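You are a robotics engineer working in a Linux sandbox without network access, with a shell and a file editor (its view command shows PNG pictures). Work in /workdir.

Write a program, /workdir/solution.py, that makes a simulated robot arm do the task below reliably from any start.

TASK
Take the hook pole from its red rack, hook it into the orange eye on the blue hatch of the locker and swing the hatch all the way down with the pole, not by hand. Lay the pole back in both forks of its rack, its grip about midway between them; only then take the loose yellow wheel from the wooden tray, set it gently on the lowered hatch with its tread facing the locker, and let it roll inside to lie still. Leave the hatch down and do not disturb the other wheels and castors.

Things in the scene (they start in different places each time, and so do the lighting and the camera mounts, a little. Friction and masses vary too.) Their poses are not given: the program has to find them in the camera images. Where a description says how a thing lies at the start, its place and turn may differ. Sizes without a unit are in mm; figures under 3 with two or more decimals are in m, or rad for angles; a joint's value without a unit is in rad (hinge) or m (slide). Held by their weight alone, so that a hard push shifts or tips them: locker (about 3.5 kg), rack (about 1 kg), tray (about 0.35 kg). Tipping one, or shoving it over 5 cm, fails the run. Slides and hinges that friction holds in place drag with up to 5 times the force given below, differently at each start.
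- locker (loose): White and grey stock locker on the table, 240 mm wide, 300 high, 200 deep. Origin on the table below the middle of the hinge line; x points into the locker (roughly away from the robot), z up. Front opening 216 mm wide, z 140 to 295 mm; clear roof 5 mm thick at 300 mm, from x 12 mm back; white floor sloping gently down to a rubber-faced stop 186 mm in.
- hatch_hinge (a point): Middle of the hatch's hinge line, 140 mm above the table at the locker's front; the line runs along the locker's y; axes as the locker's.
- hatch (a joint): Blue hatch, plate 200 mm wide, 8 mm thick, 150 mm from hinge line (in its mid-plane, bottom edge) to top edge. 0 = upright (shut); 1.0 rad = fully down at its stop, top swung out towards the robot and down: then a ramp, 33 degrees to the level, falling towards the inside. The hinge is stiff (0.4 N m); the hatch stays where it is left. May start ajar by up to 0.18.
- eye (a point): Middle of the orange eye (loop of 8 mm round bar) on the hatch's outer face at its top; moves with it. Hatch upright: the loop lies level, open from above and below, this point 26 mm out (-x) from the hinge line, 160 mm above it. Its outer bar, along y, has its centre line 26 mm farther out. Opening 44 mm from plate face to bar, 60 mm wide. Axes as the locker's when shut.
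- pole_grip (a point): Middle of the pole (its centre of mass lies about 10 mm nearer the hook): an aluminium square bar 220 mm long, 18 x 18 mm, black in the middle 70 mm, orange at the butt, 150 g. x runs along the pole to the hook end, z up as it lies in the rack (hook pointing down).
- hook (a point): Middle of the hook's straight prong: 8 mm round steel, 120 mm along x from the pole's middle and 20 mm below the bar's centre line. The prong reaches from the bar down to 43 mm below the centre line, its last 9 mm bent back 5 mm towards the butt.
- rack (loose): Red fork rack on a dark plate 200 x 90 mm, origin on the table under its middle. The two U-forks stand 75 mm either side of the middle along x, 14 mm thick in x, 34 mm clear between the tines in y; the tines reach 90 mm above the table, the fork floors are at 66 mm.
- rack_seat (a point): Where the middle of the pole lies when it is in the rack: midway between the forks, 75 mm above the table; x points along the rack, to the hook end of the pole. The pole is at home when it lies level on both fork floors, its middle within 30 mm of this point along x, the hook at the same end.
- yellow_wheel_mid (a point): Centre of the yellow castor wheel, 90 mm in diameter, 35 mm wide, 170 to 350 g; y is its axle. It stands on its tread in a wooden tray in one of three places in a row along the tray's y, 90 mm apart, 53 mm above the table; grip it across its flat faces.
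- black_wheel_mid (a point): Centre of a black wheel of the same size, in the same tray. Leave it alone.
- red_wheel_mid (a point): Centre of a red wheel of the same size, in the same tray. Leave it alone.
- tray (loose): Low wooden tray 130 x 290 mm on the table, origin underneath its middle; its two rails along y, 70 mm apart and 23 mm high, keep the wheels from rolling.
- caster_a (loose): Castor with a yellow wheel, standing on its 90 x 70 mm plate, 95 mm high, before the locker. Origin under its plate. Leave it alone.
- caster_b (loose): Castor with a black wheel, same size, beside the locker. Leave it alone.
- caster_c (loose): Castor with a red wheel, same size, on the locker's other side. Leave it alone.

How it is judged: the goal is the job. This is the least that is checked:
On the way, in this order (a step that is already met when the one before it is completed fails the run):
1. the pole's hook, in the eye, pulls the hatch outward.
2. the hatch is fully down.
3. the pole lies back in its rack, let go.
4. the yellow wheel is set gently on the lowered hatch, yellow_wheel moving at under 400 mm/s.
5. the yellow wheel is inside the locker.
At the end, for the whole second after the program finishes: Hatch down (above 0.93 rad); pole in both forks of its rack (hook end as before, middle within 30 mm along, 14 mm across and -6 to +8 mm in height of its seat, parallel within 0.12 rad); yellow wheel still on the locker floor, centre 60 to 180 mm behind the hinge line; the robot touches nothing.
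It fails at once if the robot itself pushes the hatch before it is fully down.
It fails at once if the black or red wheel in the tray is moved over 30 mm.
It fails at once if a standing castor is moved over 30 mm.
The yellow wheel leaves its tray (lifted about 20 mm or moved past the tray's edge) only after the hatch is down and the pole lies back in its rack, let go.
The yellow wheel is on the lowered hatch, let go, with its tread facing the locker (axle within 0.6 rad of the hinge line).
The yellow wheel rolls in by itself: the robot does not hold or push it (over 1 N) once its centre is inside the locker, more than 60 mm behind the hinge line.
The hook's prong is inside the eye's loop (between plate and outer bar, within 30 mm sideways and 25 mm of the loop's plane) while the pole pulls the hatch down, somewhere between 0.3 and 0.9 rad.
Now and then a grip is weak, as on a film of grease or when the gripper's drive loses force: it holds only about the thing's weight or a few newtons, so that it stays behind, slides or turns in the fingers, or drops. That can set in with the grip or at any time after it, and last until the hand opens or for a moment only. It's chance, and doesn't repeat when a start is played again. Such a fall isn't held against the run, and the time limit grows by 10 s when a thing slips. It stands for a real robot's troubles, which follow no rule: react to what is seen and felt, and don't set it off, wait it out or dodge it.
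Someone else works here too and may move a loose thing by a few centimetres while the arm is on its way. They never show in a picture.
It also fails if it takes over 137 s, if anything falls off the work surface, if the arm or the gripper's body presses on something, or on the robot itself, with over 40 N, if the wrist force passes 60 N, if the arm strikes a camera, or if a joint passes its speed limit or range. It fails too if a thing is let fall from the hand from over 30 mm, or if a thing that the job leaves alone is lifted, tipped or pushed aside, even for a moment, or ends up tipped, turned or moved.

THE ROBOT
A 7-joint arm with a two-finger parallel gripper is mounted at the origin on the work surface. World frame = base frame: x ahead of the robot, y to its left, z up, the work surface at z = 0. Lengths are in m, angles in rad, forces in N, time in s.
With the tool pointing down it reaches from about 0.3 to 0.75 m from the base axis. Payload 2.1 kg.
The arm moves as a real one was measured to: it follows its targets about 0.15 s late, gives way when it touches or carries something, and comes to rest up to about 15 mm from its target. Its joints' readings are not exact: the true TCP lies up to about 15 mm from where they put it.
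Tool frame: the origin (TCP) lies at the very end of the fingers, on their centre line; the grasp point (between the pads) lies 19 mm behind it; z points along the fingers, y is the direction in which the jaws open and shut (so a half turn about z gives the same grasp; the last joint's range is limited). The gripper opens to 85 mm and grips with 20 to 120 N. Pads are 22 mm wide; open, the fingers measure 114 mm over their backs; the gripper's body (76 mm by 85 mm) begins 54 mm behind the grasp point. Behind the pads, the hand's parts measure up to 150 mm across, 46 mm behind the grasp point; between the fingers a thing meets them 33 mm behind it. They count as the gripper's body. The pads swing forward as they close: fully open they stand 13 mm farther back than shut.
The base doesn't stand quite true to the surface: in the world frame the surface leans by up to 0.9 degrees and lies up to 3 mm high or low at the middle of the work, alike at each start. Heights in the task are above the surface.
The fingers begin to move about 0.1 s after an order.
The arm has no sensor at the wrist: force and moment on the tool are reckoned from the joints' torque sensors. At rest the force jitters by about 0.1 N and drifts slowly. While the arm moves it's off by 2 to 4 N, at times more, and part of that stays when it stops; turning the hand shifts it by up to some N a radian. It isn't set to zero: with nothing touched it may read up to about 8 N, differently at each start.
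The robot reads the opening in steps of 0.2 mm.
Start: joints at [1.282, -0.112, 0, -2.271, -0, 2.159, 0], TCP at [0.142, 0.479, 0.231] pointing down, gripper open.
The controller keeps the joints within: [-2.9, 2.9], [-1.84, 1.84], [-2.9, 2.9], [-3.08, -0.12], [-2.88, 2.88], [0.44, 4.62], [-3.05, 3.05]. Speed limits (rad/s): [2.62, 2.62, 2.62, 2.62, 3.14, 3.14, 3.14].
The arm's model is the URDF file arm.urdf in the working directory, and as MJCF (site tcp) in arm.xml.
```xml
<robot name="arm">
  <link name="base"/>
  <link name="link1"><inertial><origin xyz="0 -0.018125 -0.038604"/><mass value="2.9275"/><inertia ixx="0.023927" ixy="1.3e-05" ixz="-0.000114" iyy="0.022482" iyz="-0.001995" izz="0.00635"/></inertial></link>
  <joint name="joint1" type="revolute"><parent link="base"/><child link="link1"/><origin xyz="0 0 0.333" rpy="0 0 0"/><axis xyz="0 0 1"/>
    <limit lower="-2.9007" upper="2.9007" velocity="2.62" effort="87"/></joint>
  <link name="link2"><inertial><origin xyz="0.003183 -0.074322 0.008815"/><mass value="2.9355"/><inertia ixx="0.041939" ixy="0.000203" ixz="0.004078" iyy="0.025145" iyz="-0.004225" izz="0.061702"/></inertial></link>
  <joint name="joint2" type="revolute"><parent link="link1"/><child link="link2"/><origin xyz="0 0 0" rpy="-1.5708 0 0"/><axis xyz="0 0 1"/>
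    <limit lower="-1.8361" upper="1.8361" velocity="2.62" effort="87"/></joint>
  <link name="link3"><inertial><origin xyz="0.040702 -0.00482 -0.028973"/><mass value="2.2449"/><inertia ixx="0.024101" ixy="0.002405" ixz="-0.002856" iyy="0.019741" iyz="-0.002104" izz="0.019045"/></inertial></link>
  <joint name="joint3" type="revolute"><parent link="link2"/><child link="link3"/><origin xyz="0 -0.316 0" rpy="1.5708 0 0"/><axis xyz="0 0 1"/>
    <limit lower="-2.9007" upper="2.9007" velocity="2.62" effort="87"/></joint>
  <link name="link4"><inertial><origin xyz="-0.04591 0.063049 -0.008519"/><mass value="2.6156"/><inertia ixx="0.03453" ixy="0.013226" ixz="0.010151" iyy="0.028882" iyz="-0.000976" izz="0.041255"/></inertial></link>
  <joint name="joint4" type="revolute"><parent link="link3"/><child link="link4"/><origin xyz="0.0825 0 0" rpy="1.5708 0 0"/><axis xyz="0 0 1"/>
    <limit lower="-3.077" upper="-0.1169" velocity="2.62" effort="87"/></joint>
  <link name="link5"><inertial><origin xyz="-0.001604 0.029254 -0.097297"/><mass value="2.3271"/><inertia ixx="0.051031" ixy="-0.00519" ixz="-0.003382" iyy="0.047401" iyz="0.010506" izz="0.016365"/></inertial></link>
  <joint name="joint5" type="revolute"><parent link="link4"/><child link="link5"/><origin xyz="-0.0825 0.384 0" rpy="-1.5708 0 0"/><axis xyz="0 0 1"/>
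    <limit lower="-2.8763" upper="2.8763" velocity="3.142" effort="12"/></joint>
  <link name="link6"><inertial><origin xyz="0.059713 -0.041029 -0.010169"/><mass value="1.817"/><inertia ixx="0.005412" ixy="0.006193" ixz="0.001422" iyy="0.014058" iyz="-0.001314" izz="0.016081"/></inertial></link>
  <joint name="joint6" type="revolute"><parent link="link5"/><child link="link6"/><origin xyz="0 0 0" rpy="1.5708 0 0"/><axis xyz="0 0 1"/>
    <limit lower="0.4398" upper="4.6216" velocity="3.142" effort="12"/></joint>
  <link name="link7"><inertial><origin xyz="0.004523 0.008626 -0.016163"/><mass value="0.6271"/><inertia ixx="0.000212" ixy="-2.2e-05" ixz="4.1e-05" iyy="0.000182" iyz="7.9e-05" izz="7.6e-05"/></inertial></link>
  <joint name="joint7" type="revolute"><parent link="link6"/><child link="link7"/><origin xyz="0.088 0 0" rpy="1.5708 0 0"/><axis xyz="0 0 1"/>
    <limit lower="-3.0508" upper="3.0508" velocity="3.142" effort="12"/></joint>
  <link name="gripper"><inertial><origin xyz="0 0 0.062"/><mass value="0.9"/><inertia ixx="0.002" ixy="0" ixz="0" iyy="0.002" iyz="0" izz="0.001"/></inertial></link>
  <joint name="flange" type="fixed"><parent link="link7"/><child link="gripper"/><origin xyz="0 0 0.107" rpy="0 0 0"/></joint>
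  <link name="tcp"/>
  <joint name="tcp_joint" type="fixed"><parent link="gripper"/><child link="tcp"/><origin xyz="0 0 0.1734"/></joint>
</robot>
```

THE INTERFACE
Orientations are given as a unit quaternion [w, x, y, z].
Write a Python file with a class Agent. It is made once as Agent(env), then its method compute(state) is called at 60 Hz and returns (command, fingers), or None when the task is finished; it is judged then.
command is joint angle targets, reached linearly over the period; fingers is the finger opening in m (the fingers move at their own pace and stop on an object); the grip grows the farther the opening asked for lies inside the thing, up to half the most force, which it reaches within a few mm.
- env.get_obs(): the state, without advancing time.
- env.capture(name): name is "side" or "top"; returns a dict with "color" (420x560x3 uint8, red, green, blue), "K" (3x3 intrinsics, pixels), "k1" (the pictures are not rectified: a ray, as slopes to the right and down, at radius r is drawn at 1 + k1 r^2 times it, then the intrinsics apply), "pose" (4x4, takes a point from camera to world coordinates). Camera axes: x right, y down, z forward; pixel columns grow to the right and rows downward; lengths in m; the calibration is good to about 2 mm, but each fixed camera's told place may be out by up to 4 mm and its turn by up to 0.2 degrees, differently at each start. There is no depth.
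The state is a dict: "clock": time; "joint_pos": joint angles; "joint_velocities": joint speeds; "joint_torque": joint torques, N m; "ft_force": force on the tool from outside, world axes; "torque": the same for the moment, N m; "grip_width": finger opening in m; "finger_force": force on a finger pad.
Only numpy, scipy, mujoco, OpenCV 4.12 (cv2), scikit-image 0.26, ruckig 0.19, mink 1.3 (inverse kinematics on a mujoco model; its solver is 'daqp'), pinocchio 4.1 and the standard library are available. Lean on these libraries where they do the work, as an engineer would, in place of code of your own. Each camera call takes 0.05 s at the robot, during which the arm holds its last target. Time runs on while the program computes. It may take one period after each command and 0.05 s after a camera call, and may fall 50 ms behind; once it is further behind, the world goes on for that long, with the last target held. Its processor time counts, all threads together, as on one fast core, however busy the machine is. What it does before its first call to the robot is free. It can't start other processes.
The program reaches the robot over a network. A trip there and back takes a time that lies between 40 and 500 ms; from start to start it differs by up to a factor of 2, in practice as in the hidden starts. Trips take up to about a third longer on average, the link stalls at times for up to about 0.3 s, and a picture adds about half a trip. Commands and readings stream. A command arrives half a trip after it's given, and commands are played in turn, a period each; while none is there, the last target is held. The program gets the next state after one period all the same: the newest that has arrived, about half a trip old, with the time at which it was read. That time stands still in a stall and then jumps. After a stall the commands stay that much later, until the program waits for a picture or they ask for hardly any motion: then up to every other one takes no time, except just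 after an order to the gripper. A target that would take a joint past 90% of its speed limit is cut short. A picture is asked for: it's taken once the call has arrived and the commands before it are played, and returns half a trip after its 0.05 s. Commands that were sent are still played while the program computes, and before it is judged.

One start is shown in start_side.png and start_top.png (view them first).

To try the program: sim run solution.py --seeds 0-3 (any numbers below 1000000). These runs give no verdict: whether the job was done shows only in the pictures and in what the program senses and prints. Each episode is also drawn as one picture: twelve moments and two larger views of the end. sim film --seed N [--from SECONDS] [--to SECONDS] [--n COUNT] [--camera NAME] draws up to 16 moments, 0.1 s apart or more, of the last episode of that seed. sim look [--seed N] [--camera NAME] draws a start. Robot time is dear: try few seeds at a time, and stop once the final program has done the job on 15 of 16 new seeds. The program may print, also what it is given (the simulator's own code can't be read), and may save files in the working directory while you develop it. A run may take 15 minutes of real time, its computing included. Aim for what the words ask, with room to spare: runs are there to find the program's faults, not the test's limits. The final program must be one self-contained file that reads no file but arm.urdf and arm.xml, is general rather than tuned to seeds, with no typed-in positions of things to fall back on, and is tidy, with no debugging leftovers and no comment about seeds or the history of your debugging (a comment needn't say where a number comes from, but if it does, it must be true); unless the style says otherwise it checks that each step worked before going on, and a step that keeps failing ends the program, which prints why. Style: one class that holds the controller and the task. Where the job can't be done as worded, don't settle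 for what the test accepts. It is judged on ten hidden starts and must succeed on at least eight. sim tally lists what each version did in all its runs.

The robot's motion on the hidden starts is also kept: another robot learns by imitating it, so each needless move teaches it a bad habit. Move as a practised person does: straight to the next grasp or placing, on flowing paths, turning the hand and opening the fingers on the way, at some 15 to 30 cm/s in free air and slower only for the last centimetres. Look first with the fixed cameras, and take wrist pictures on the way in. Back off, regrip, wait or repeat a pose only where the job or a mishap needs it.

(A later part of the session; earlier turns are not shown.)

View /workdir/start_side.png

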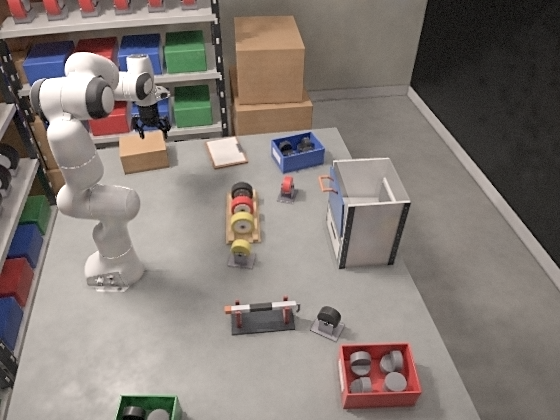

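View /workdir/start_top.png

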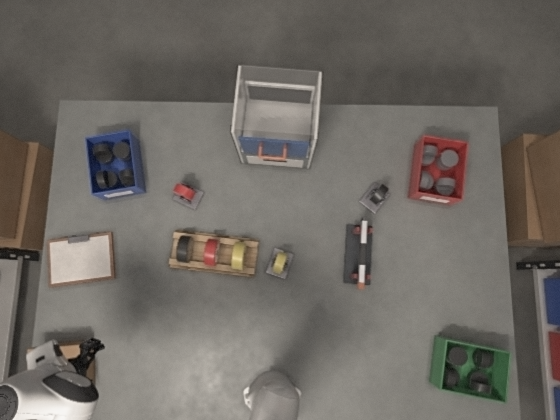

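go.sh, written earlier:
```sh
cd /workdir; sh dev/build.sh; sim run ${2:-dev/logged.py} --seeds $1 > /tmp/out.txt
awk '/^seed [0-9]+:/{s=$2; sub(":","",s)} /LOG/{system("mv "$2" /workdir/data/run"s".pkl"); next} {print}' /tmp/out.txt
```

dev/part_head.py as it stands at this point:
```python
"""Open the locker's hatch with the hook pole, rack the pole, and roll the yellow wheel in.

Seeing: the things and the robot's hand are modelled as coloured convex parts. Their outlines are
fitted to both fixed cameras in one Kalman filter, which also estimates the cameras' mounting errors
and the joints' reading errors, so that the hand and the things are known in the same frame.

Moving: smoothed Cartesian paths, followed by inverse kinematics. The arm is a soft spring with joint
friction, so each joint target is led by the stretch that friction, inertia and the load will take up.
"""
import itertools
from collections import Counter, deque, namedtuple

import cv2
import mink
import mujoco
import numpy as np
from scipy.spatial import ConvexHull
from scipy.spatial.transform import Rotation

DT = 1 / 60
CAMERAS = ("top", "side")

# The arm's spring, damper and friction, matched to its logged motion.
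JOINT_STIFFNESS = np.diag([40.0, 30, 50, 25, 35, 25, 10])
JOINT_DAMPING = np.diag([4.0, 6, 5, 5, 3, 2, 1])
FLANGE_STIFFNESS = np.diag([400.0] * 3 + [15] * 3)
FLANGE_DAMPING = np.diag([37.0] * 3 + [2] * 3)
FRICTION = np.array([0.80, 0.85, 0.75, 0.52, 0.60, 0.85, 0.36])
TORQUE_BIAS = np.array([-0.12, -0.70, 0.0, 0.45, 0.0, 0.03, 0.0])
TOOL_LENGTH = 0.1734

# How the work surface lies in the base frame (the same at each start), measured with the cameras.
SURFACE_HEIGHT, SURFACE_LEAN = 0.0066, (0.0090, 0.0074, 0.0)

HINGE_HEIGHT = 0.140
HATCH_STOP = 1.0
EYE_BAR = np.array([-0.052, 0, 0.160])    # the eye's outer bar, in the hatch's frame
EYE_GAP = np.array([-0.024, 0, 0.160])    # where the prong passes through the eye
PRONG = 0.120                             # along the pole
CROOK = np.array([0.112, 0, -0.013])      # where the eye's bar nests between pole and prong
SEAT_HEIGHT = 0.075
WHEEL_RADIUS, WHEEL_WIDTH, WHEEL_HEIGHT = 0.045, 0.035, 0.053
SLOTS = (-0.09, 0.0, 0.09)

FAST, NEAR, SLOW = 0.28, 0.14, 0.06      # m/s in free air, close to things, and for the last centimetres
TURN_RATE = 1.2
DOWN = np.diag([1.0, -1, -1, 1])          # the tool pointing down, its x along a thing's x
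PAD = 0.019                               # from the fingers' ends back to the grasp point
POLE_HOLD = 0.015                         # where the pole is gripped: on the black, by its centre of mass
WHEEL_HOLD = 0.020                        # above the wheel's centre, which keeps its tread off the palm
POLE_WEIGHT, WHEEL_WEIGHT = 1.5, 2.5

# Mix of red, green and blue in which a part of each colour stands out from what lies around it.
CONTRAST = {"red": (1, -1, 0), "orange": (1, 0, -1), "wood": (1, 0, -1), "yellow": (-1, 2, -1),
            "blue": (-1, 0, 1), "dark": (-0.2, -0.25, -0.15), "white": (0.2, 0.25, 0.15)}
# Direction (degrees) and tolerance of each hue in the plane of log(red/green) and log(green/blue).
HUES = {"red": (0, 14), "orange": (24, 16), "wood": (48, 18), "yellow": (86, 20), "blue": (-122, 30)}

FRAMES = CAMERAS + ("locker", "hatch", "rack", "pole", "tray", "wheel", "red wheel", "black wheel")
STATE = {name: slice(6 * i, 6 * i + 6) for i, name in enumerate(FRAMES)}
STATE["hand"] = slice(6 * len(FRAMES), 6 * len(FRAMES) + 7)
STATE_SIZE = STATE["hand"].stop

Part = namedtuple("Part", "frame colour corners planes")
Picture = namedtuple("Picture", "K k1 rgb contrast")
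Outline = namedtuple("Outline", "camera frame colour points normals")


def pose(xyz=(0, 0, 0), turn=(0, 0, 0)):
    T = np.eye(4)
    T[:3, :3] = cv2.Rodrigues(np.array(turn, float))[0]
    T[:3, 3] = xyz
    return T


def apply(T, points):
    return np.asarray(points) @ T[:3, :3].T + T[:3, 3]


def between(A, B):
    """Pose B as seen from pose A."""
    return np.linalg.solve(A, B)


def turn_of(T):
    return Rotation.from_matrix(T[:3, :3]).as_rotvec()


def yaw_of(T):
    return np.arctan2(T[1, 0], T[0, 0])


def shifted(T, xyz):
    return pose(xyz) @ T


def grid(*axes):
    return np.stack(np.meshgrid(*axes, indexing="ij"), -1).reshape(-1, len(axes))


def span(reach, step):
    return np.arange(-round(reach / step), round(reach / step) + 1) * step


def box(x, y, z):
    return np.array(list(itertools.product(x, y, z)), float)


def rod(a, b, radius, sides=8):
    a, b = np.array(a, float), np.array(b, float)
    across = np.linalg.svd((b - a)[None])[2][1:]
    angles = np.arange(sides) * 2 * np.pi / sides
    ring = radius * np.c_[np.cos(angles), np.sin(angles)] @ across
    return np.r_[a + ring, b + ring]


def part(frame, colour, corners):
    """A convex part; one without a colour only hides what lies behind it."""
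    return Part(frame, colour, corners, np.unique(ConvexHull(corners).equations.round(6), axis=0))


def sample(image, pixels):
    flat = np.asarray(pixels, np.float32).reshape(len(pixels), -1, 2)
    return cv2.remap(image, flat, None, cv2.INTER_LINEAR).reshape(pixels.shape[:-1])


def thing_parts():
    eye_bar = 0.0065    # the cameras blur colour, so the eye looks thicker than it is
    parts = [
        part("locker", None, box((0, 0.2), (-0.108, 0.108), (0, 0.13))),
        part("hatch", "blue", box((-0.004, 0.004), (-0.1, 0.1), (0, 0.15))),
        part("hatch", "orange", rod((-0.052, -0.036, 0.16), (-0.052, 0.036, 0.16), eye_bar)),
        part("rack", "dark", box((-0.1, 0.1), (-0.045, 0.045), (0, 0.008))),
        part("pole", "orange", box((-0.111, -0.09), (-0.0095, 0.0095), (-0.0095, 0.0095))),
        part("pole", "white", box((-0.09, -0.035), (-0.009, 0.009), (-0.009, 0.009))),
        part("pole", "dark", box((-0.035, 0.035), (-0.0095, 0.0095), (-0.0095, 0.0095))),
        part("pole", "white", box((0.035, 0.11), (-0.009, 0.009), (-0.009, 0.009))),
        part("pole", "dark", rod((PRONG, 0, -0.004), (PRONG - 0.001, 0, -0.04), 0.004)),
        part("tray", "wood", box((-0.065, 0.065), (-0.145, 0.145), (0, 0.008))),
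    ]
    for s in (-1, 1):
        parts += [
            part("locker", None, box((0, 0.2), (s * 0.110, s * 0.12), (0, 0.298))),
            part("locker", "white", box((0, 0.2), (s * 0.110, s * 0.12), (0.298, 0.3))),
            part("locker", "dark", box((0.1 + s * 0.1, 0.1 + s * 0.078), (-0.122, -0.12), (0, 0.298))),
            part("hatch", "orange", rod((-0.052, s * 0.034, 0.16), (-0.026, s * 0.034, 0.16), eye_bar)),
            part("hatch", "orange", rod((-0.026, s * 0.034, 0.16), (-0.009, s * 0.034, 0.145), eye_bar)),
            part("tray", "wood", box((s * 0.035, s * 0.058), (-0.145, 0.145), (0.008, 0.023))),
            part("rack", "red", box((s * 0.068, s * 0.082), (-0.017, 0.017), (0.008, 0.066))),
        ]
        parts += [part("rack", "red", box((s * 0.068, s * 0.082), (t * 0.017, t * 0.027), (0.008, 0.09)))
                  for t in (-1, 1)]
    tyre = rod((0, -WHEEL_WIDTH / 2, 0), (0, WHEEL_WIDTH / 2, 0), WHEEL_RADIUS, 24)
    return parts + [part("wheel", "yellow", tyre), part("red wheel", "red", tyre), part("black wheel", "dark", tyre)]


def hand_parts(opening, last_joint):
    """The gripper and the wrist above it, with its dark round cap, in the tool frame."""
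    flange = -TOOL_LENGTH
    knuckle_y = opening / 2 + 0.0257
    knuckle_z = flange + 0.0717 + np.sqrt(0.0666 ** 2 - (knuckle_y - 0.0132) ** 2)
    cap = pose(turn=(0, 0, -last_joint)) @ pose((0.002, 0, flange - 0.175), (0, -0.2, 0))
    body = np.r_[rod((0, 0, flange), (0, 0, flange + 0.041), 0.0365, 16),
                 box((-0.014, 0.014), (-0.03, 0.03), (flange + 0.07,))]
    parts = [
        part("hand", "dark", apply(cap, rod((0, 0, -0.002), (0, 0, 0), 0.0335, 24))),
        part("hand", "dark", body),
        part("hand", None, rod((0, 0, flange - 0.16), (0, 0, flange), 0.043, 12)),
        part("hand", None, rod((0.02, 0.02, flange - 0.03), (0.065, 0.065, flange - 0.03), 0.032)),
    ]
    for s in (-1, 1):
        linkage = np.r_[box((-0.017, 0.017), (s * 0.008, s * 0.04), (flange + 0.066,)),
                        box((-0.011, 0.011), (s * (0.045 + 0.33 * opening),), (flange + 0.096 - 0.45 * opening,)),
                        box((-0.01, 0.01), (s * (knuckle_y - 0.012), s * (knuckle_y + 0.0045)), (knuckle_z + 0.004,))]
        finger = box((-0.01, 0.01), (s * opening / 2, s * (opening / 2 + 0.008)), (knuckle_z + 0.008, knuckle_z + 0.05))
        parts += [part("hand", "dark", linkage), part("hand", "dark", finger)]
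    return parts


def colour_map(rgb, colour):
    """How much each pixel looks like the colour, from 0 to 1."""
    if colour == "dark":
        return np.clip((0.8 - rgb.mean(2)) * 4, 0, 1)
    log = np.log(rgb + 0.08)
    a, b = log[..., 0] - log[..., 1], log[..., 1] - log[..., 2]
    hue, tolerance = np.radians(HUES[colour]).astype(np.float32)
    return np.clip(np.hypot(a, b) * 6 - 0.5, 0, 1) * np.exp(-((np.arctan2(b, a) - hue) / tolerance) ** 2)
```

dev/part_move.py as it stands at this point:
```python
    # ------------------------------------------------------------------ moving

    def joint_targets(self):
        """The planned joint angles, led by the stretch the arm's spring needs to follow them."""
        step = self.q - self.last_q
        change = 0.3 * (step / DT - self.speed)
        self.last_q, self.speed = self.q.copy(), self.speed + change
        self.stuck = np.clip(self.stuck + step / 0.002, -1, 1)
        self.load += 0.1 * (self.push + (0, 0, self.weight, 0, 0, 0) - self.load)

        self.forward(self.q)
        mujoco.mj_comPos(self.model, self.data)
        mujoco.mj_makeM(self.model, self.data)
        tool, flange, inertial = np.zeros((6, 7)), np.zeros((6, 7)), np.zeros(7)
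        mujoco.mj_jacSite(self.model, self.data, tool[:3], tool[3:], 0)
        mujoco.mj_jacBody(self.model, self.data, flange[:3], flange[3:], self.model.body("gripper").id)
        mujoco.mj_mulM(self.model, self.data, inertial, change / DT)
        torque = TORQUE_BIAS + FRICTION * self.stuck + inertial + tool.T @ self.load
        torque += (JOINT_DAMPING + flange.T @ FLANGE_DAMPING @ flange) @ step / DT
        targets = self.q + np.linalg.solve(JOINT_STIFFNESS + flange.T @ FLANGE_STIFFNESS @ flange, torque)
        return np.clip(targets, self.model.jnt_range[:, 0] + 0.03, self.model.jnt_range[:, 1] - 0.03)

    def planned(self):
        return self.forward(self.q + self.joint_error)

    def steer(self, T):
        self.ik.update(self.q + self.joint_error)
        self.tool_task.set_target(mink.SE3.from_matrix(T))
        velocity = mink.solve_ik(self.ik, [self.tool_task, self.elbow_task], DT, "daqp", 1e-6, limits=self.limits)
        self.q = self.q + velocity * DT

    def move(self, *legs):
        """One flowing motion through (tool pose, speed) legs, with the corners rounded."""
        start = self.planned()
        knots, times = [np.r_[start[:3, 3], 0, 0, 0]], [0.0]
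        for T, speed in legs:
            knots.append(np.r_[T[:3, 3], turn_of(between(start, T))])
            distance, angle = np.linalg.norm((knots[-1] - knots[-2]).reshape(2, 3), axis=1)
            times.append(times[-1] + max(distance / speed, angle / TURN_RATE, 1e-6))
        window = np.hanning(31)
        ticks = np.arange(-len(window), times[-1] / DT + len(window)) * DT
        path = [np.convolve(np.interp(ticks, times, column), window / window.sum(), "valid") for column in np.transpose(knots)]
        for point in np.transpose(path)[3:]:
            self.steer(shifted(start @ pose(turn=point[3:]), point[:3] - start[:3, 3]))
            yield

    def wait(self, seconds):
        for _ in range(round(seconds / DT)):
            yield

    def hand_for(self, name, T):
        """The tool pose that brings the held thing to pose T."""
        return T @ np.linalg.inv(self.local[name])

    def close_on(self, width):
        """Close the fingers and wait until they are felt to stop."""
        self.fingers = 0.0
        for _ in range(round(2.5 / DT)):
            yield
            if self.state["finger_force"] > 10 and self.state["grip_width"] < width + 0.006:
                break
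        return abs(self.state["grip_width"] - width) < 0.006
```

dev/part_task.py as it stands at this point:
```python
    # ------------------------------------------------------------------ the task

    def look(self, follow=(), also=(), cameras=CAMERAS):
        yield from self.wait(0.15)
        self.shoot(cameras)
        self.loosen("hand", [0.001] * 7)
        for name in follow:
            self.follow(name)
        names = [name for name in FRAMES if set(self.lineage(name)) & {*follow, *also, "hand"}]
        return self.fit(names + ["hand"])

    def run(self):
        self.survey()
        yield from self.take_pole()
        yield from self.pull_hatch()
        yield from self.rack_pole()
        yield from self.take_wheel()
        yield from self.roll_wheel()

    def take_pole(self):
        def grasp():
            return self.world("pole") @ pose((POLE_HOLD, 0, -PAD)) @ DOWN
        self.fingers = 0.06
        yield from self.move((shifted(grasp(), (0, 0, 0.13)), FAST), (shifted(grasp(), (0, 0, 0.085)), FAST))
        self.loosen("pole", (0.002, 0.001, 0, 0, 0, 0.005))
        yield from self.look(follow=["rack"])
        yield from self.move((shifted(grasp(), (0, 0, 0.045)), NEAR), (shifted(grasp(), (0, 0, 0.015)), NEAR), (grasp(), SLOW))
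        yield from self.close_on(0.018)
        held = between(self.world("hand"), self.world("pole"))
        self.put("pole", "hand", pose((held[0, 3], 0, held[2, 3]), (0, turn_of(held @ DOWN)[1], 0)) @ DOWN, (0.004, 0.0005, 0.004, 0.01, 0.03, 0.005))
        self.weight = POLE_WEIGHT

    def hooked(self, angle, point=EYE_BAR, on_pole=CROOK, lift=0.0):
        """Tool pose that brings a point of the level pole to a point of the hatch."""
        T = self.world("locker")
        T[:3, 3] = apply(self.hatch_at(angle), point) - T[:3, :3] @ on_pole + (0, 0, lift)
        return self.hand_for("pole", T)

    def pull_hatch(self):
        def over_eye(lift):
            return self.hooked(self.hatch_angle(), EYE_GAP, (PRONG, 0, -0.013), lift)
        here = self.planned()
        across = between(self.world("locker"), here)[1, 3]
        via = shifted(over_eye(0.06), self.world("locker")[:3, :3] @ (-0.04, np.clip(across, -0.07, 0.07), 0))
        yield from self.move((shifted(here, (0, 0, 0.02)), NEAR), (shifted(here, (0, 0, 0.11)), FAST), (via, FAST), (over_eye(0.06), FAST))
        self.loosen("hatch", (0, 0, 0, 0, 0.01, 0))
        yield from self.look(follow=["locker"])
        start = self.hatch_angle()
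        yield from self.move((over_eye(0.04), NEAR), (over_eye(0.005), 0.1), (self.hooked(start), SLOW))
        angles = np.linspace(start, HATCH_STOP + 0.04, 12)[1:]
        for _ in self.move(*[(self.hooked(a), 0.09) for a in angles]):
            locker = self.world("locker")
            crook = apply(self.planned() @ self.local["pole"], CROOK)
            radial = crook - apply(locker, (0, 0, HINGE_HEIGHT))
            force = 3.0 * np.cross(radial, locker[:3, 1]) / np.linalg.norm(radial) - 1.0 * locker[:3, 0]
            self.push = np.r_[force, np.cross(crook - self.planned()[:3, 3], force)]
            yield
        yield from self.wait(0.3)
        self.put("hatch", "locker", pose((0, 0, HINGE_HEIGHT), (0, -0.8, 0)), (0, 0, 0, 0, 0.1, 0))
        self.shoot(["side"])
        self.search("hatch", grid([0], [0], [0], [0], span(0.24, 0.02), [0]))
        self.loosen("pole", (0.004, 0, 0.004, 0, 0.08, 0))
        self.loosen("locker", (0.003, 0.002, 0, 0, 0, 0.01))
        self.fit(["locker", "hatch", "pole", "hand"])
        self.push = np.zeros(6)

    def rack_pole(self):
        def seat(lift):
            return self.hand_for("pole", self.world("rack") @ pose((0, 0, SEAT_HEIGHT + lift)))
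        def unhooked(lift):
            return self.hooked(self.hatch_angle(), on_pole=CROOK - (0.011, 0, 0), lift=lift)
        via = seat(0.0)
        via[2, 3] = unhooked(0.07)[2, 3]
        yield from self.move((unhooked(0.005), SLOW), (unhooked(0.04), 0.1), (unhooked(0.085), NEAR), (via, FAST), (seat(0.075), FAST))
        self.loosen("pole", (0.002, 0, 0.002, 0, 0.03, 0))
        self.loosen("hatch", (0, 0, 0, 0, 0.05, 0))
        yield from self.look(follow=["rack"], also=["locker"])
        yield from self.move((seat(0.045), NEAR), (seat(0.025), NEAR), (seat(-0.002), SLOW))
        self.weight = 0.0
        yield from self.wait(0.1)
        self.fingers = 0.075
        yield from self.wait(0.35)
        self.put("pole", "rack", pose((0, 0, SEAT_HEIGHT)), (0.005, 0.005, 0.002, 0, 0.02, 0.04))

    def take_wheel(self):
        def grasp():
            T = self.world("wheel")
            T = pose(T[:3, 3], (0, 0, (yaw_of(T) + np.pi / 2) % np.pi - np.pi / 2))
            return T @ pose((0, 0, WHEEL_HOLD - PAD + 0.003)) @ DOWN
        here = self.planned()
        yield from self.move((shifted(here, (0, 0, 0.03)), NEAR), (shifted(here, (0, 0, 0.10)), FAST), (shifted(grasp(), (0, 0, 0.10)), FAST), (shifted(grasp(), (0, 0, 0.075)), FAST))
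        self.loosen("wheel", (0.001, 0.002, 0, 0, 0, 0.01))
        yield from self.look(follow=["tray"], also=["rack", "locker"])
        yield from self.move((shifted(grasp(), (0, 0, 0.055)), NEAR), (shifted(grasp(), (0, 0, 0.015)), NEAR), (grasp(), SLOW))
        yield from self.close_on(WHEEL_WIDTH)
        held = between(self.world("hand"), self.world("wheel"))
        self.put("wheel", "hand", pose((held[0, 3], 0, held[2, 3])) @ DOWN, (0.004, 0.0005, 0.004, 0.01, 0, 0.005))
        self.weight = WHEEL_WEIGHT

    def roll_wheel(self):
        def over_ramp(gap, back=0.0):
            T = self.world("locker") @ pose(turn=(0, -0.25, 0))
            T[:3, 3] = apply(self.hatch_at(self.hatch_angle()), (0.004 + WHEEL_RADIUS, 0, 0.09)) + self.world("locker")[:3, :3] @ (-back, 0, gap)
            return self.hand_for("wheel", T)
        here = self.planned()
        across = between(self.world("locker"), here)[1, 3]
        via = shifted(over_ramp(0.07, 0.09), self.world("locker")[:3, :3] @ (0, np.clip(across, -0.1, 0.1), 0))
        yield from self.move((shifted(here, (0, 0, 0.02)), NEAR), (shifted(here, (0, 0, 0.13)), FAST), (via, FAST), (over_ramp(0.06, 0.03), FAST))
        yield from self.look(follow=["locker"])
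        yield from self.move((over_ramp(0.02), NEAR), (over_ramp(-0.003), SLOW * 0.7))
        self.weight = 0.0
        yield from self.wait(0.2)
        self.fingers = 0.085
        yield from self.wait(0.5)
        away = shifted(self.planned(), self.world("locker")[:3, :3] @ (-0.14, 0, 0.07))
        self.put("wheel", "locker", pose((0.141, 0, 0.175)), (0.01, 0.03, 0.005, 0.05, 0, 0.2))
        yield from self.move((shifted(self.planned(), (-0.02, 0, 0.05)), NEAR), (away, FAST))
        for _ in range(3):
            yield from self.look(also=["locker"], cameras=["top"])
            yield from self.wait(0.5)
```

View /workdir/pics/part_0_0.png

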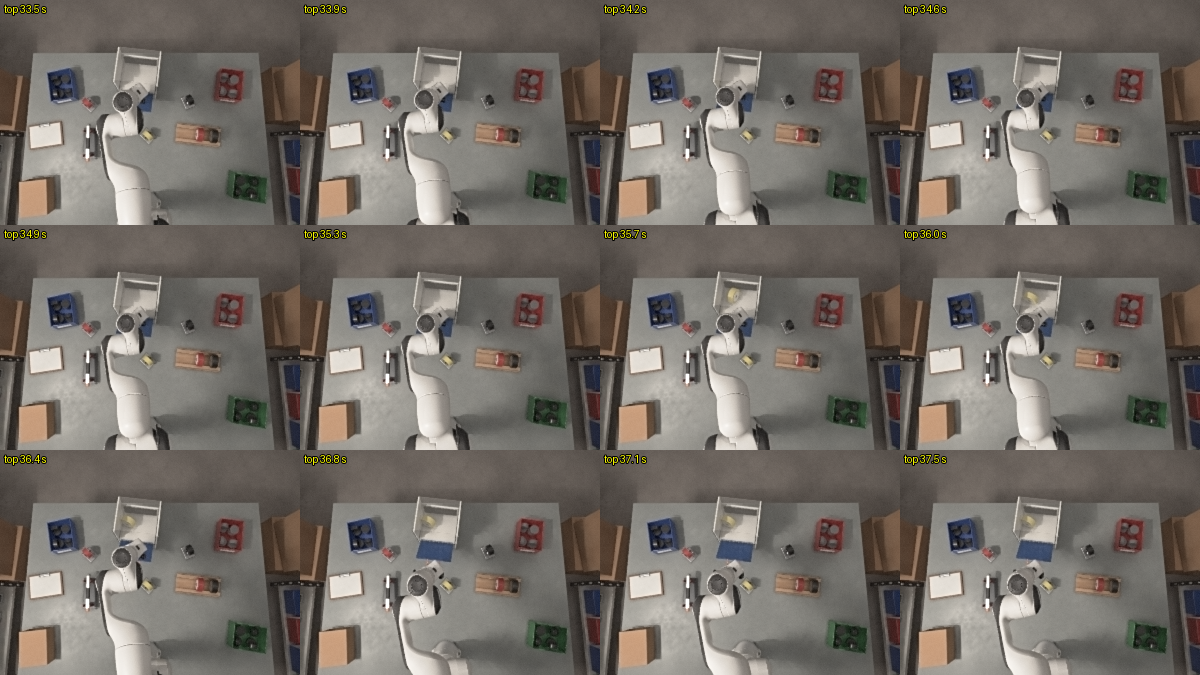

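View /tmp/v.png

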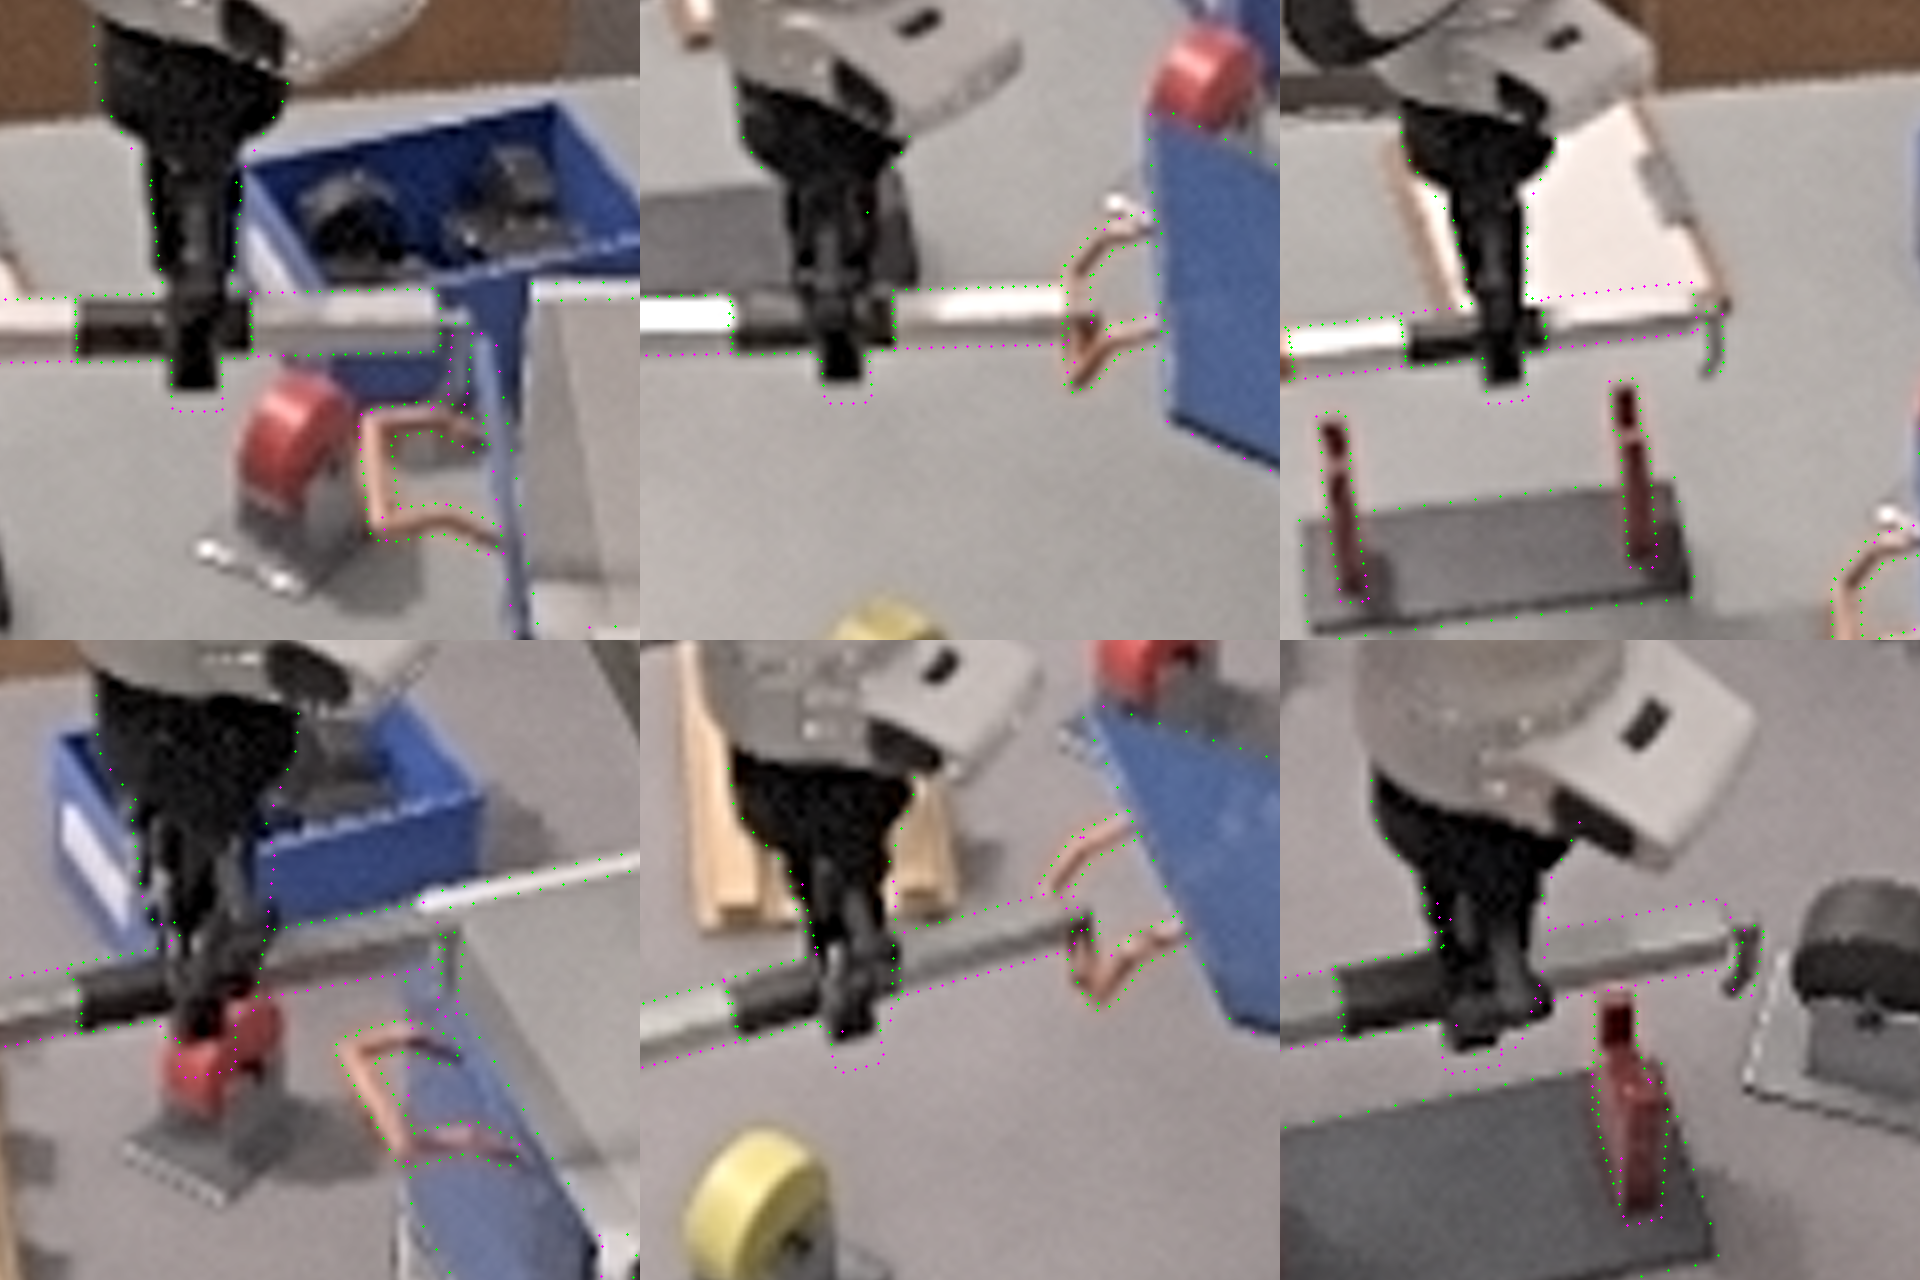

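```bash
cd /workdir; python - <<'E'
def sub(f,*pairs):
    s=open(f).read()
    for a,b in pairs:
        assert a in s,a
        s=s.replace(a,b)
    open(f,'w').write(s)
sub('dev/part_head.py',('''        part("pole", "white", box((-0.09, -0.035), (-0.009, 0.009), (-0.009, 0.009))),\n''',''),
('''        part("pole", "white", box((0.035, 0.11), (-0.009, 0.009), (-0.009, 0.009))),\n''',''),
('''    for s in (-1, 1):
        parts += [
            part("locker", None''','''    for length in ((-0.09, -0.035), (0.035, 0.11)):    # of the bare metal, only the top is reliably bright
        parts += [part("pole", "white", box(length, (-0.009, 0.009), (0.008, 0.009))),
                  part("pole", None, box(length, (-0.009, 0.009), (-0.009, 0.008)))]
    for s in (-1, 1):
        parts += [
            part("locker", None'''),('0.28, 0.14, 0.06 ','0.26, 0.13, 0.04 '))
sub('dev/part_move.py',('hanning(31)','hanning(41)'),('[3:]:\n','[4:]:\n'))
sub('dev/part_task.py',('self.wait(0.15)','self.wait(0.25)'),('(0, -0.25, 0)','(0, -0.35, 0)'),('0, 0.09)) + self','0, 0.07)) + self'),
('over_ramp(0.07, 0.09)','over_ramp(0.09, 0.11)'),('over_ramp(0.06, 0.03)','over_ramp(0.06, 0.05)'),('(over_ramp(0.02), NEAR), (over_ramp(-0.003), SLOW * 0.7)','(over_ramp(0.015, 0.005), NEAR), (over_ramp(-0.003), SLOW)'),
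('(unhooked(0.005), SLOW)','(unhooked(0.012), 0.06)'),('(seat(0.025), NEAR)','(seat(0.018), NEAR)'),('(0, 0, 0.015)), NEAR), (grasp(), SLOW)','(0, 0, 0.01)), NEAR), (grasp(), SLOW)'),('for _ in range(3):','for _ in range(1):'))
E
sh dev/go.sh 2-7
```

```text
seed 2: ran (44.3 s, 0.53 s of it while the program computed)
  peaks (forces smoothed over 0.04 s; joint_speed as a share of its limit): {'wrist_N': 8.9, 'joint_speed': 0.38}
  printed:
    L0 t=0.9 cpu=0.58 cal [0. 0. 0.] trk [ 0. -0.  0.] hatch 0.113 locker:0.99[695,84,0,0,0,-10] hatch:0.68 rack:0.87[359,-376,0,0,0,-11] pole:0.97[-2,1,75,0,0,0] tray:0.82[454,357,0,0,0,-290] wheel:0.44[0,90,53,0,0,0]
    L1 t=6.7 cpu=0.18 cal [ 4.   4.4 -1.3] trk [-0.5 -0.5 -1.1] hatch 0.113 rack:0.70[359,-376,0,0,0,-11] pole:0.95[-2,1,75,0,0,0] hand:0.94
    L2 t=13.5 cpu=0.19 cal [-2.5  4.8 -1.5] trk [0.6 0.  2.9] hatch 0.109 locker:0.99[692,82,0,0,0,-10] hatch:0.51 pole:0.79[-13,0,-20,0,0,0] hand:0.74
    L3 t=18.4 cpu=0.13 cal [-3.   3.  -1.4] trk [-0.1  1.2  1.7] hatch 0.975 locker:0.99[692,82,0,0,0,-10] hatch:0.65 pole:0.93[-13,0,-20,0,3,0] hand:0.61
    L4 t=23.9 cpu=0.20 cal [ 0.9  7.8 -1.8] trk [0.5 0.4 0.6] hatch 0.979 locker:1.00[690,82,0,0,0,-10] hatch:0.81 rack:0.82[356,-378,0,0,0,-11] pole:0.90[-12,0,-19,0,0,0] hand:0.90
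    L5 t=31.3 cpu=0.24 cal [-7.9  2.6 -2.1] trk [ 1.4  0.8 -0.5] hatch 0.977 locker:0.99[690,82,0,0,0,-10] hatch:0.83 rack:0.88[356,-378,0,0,0,-11] pole:0.97[-2,0,75,0,1,0] tray:0.69[450,355,0,0,0,-290] wheel:0.36[1,90,53,0,0,0] hand:0.82
    L6 t=37.3 cpu=0.17 cal [-6.   5.9 -3.6] trk [ 2.5 -3.9  2.8] hatch 0.977 locker:1.00[689,82,0,0,0,-9] hatch:0.63 wheel:0.70[1,0,7,0,0,0] hand:0.75
    L7 t=42.1 cpu=0.04 cal [-6.   4.1 -3.9] trk [-4.3 -1.2 -1.6] hatch 0.974 locker:0.96[689,82,0,0,0,-9] hatch:0.92 wheel:0.62[138,-2,174,4,0,3] hand:0.74
seed 3: ran (42.49 s, 0.64 s of it while the program computed)
  peaks (forces smoothed over 0.04 s; joint_speed as a share of its limit): {'wrist_N': 8.0, 'joint_speed': 0.32}; upsets: ['locker was moved 25 mm at 34.2 s']
  printed:
    L0 t=1.0 cpu=0.49 cal [0. 0. 0.] trk [ 0. -0.  0.] hatch 0.021 locker:0.93[704,-127,0,0,0,2] hatch:0.76 rack:0.70[354,361,0,0,0,11] pole:0.86[4,0,75,0,0,0] tray:0.68[386,-186,0,0,0,3] wheel:0.35[0,0,53,0,0,0]
    L1 t=4.5 cpu=0.17 cal [-3.2 -1.  -0.4] trk [ 2.3 -1.9 -1.8] hatch 0.021 rack:0.69[355,362,0,0,0,11] pole:0.77[4,0,75,0,0,0] hand:0.84
    L2 t=11.7 cpu=0.20 cal [-2.   7.2 -0.7] trk [-0.  -2.1  2.8] hatch 0.020 locker:0.95[703,-126,0,0,0,2] hatch:0.75 pole:0.92[-14,0,-18,0,0,0] hand:0.71
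    L3 t=16.9 cpu=0.08 cal [-3.3  5.3 -1.4] trk [-0.5 -1.5  0.8] hatch 0.968 locker:0.98[702,-127,0,0,0,2] hatch:0.65 pole:0.91[-13,0,-20,0,2,0] hand:0.86
    L4 t=22.4 cpu=0.27 cal [-6.8 -0.4 -1.2] trk [ 1.1 -1.6  0.2] hatch 0.971 locker:0.93[701,-127,0,0,0,2] hatch:0.79 rack:0.77[352,361,0,0,0,12] pole:0.66[-14,0,-18,0,-1,0] hand:0.78
    L5 t=29.4 cpu=0.28 cal [-3.3  5.3 -1.3] trk [ 0.6 -2.6 -0.6] hatch 0.970 locker:0.93[701,-127,0,0,0,2] hatch:0.81 rack:0.75[352,362,0,0,0,12] pole:0.91[-2,-3,75,0,1,0] tray:0.64[385,-184,0,0,0,3] wheel:0.29[0,-1,53,0,0,0] hand:0.89
    L6 t=35.6 cpu=0.17 cal [-3.8  5.  -2.2] trk [3.7 0.7 2.8] hatch 0.968 locker:0.93[688,-106,0,0,0,2] hatch:0.73 wheel:0.42[1,0,4,0,0,0] hand:0.73
    L7 t=40.3 cpu=0.05 cal [-3.6  4.9 -2.5] trk [-4.6 -0.3 -1.5] hatch 0.966 locker:0.81[688,-105,0,0,0,2] hatch:0.88 wheel:0.15[140,2,175,-2,0,-5] hand:0.66
seed 4: ran (39.15 s, 0.72 s of it while the program computed)
  peaks (forces smoothed over 0.04 s; joint_speed as a share of its limit): {'wrist_N': 10.91, 'joint_speed': 0.33}
  printed:
    L0 t=0.8 cpu=0.91 cal [0. 0. 0.] trk [ 0. -0.  0.] hatch 0.114 locker:0.99[726,-36,0,0,0,-10] hatch:0.91 rack:0.68[501,187,0,0,0,18] pole:0.86[7,-1,75,0,0,0] tray:0.91[453,-178,0,0,0,7] wheel:0.58[-1,-1,53,0,0,0]
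    L1 t=5.2 cpu=0.26 cal [-5.9 -1.6 -1.6] trk [ 1.7 -2.2 -2. ] hatch 0.115 rack:0.68[503,188,0,0,0,18] pole:0.77[7,-1,75,0,0,0] hand:0.89
    L2 t=11.2 cpu=0.17 cal [-5.4  2.7 -2.3] trk [ 1.2 -2.   2.3] hatch 0.114 locker:0.81[729,-35,0,0,0,-11] hatch:0.74 pole:0.59[-13,0,-18,0,1,0] hand:0.83
    L3 t=16.1 cpu=0.11 cal [-5.9  2.1 -2.2] trk [-1.  -0.5  3.2] hatch 1.001 locker:0.99[729,-35,0,0,0,-11] hatch:0.69 pole:0.71[-13,0,-17,0,3,0] hand:0.78
    L4 t=20.4 cpu=0.18 cal [-6.9  0.3 -2. ] trk [ 0.6 -1.2  0.3] hatch 1.009 locker:0.97[728,-35,0,0,0,-10] hatch:0.79 rack:0.73[503,189,0,0,0,18] pole:0.49[-13,0,-17,0,0,0] hand:0.86
    L5 t=26.4 cpu=0.37 cal [-4.8  4.2 -1.7] trk [ 0.  -2.7 -2. ] hatch 1.001 locker:0.98[728,-35,0,0,0,-10] hatch:0.77 rack:0.81[503,188,0,0,0,18] pole:0.92[-1,1,75,0,1,-1] tray:0.79[456,-177,0,0,0,6] wheel:0.44[-1,0,53,0,0,0] hand:0.90
    L6 t=32.3 cpu=0.15 cal [-5.2  2.2 -3. ] trk [3.  1.4 3. ] hatch 1.001 locker:0.86[727,-35,0,0,0,-10] hatch:0.64 wheel:0.36[0,0,4,0,0,0] hand:0.82
    L7 t=37.0 cpu=0.05 cal [-5.3  1.8 -3.2] trk [-5.2  0.8 -1.6] hatch 0.999 locker:0.99[727,-35,0,0,0,-10] hatch:0.89 wheel:0.00[140,0,175,0,0,-1] hand:0.68
seed 5: ran (42.23 s, 0.62 s of it while the program computed)
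  peaks (forces smoothed over 0.04 s; joint_speed as a share of its limit): {'wrist_N': 8.63, 'joint_speed': 0.32}
  printed:
    L0 t=1.1 cpu=0.44 cal [0. 0. 0.] trk [-0.  0.  0.] hatch 0.016 locker:0.92[727,153,0,0,0,-6] hatch:0.90 rack:0.50[330,377,0,0,0,-23] pole:0.98[6,1,75,0,0,0] tray:0.73[542,-296,0,0,0,15] wheel:0.55[1,89,53,0,0,0]
    L1 t=4.9 cpu=0.18 cal [-3.4 -0.3  0.2] trk [ 2.  -1.8 -1.8] hatch 0.017 rack:0.58[331,378,0,0,0,-23] pole:0.98[6,1,75,0,0,0] hand:0.86
    L2 t=11.5 cpu=0.21 cal [-4.2  5.  -0.9] trk [-0.  -3.1  1.9] hatch 0.011 locker:0.93[727,154,0,0,0,-6] hatch:0.77 pole:0.92[-15,0,-19,0,0,0] hand:0.86
    L3 t=16.8 cpu=0.10 cal [-4.9  2.5 -1.2] trk [-1.  -0.8  1.3] hatch 0.990 locker:0.99[726,153,0,0,0,-5] hatch:0.62 pole:0.99[-15,0,-20,0,0,0] hand:0.75
    L4 t=21.3 cpu=0.20 cal [-5.6 -0.8 -1.2] trk [ 0.7 -1.1 -0.2] hatch 0.995 locker:0.92[725,153,0,0,0,-5] hatch:0.82 rack:0.79[330,376,0,0,0,-23] pole:0.91[-15,0,-19,0,-1,0] hand:0.76
    L5 t=28.5 cpu=0.34 cal [-3.5  4.5 -1.2] trk [ 0.9 -3.  -0.1] hatch 0.992 locker:0.91[725,153,0,0,0,-5] hatch:0.84 rack:0.46[330,376,0,0,0,-23] pole:0.96[0,-3,74,0,1,0] tray:0.67[543,-295,0,0,0,15] wheel:0.43[2,89,53,0,0,0] hand:0.94
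    L6 t=35.1 cpu=0.16 cal [-5.1  1.3 -2.5] trk [0.2 2.1 3.8] hatch 0.992 locker:0.91[725,152,0,0,0,-5] hatch:0.69 wheel:0.97[-1,0,4,0,0,0] hand:0.71
    L7 t=40.0 cpu=0.05 cal [-5.1  0.4 -2.7] trk [-5.3 -0.8 -1.7] hatch 0.989 locker:0.84[725,153,0,0,0,-5] hatch:0.92 wheel:0.55[139,6,174,6,0,6] hand:0.78
seed 6: ran (47.48 s, 0.57 s of it while the program computed)
  peaks (forces smoothed over 0.04 s; joint_speed as a share of its limit): {'wrist_N': 9.5, 'joint_speed': 0.34}
  printed:
    L0 t=1.4 cpu=0.38 cal [0. 0. 0.] trk [-0.  0. -0.] hatch 0.187 locker:0.99[723,-43,0,0,0,-3] hatch:0.82 rack:0.74[371,-221,0,0,0,9] pole:0.94[5,0,75,0,0,0] tray:0.75[336,335,0,0,0,-292] wheel:0.61[0,0,53,0,0,-1]
    L1 t=7.3 cpu=0.15 cal [-1.4  2.4 -0.8] trk [-0.2 -1.9 -1.7] hatch 0.187 rack:0.70[373,-221,0,0,0,9] pole:0.94[5,0,75,0,0,0] hand:0.92
    L2 t=14.2 cpu=0.19 cal [-2.9  3.2 -1.2] trk [ 0.4 -0.5  2.6] hatch 0.187 locker:0.98[725,-44,0,0,0,-3] hatch:0.63 pole:0.60[-12,0,-20,0,-1,0] hand:0.87
    L3 t=19.5 cpu=0.06 cal [-3.6  2.8 -1.5] trk [-1.2 -1.1  0.9] hatch 0.988 locker:0.99[726,-44,0,0,0,-3] hatch:0.74 pole:0.70[-12,0,-20,0,2,0] hand:0.85
    L4 t=24.5 cpu=0.17 cal [-2.8  5.1 -1.7] trk [ 0.  -1.7 -0.5] hatch 1.012 locker:1.00[724,-45,0,0,0,-3] hatch:0.78 rack:0.79[373,-222,0,0,0,9] pole:0.77[-12,0,-20,0,-1,0] hand:0.87
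    L5 t=32.0 cpu=0.22 cal [-6.2 -1.8 -1.6] trk [ 0.3  1.5 -0.7] hatch 1.011 locker:0.98[723,-44,0,0,0,-3] hatch:0.80 rack:0.74[372,-222,0,0,0,9] pole:0.94[-2,-1,75,0,2,0] tray:0.75[338,334,0,0,0,-292] wheel:0.41[0,0,53,0,0,-1] hand:0.85
    L6 t=40.0 cpu=0.14 cal [-4.8  4.9 -3.3] trk [ 1.5 -3.4  1.8] hatch 1.011 locker:0.96[722,-44,0,0,0,-3] hatch:0.53 wheel:0.72[2,0,6,0,0,0] hand:0.83
    L7 t=45.2 cpu=0.06 cal [-4.8  4.  -3.6] trk [-4.1 -2.  -1.4] hatch 1.010 locker:0.99[722,-44,0,0,0,-3] hatch:0.34 wheel:0.00[138,4,175,0,0,-8] hand:0.59
seed 7: ran (48.73 s, 0.61 s of it while the program computed)
  peaks (forces smoothed over 0.04 s; joint_speed as a share of its limit): {'wrist_N': 9.79, 'joint_speed': 0.32}
  printed:
    L0 t=1.7 cpu=0.42 cal [0. 0. 0.] trk [0. 0. 0.] hatch 0.056 locker:0.98[711,22,0,0,0,-7] hatch:0.77 rack:0.83[452,-276,0,0,0,15] pole:0.96[0,0,75,0,0,0] tray:0.71[430,272,0,0,0,303] wheel:0.54[1,0,53,0,0,0]
    L1 t=8.1 cpu=0.16 cal [-2.2  2.2 -0.9] trk [-0.  -1.6 -1.9] hatch 0.056 rack:0.80[455,-277,0,0,0,15] pole:0.95[0,0,75,0,0,0] hand:0.86
    L2 t=15.4 cpu=0.16 cal [-4.4  2.8 -0.7] trk [1.  0.9 2.8] hatch 0.056 locker:0.98[713,22,0,0,0,-7] hatch:0.67 pole:0.80[-14,0,-21,0,0,0] hand:0.76
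    L3 t=20.9 cpu=0.06 cal [-4.6  1.6 -1.1] trk [-1.2  1.2  1.6] hatch 0.975 locker:0.98[712,21,0,0,0,-6] hatch:0.83 pole:0.79[-14,0,-20,0,3,0] hand:0.72
    L4 t=26.4 cpu=0.16 cal [-2.7  6.2 -1. ] trk [-0.7 -1.2  0.8] hatch 0.974 locker:0.96[712,21,0,0,0,-6] hatch:0.84 rack:0.84[455,-277,0,0,0,14] pole:0.82[-13,0,-19,0,1,0] hand:0.79
    L5 t=33.9 cpu=0.22 cal [-7.1  0.9 -1.3] trk [ 1.   0.8 -1.1] hatch 0.974 locker:0.97[712,21,0,0,0,-6] hatch:0.91 rack:0.83[455,-276,0,0,0,15] pole:0.97[-3,-2,75,0,1,0] tray:0.72[433,272,0,0,0,304] wheel:0.48[1,1,53,0,0,0] hand:0.88
    L6 t=41.1 cpu=0.17 cal [-5.4  5.1 -2.4] trk [ 1.5 -4.   1.9] hatch 0.973 locker:0.97[712,22,0,0,0,-6] hatch:0.78 wheel:0.68[1,0,8,0,0,0] hand:0.73
    L7 t=46.3 cpu=0.05 cal [-5.5  4.1 -2.8] trk [-4.9 -0.7 -1.7] hatch 0.971 locker:0.93[712,22,0,0,0,-6] hatch:0.85 wheel:0.57[139,1,174,5,0,-8] hand:0.69
seed 2 drawn, picture: /workdir/pics/film_27_2.png
seed 3 drawn, picture: /workdir/pics/film_27_3.png
seed 4 drawn, picture: /workdir/pics/film_27_4.png
seed 5 drawn, picture: /workdir/pics/film_27_5.png
seed 6 drawn, picture: /workdir/pics/film_27_6.png
seed 7 drawn, picture: /workdir/pics/film_27_7.png
6 run
```

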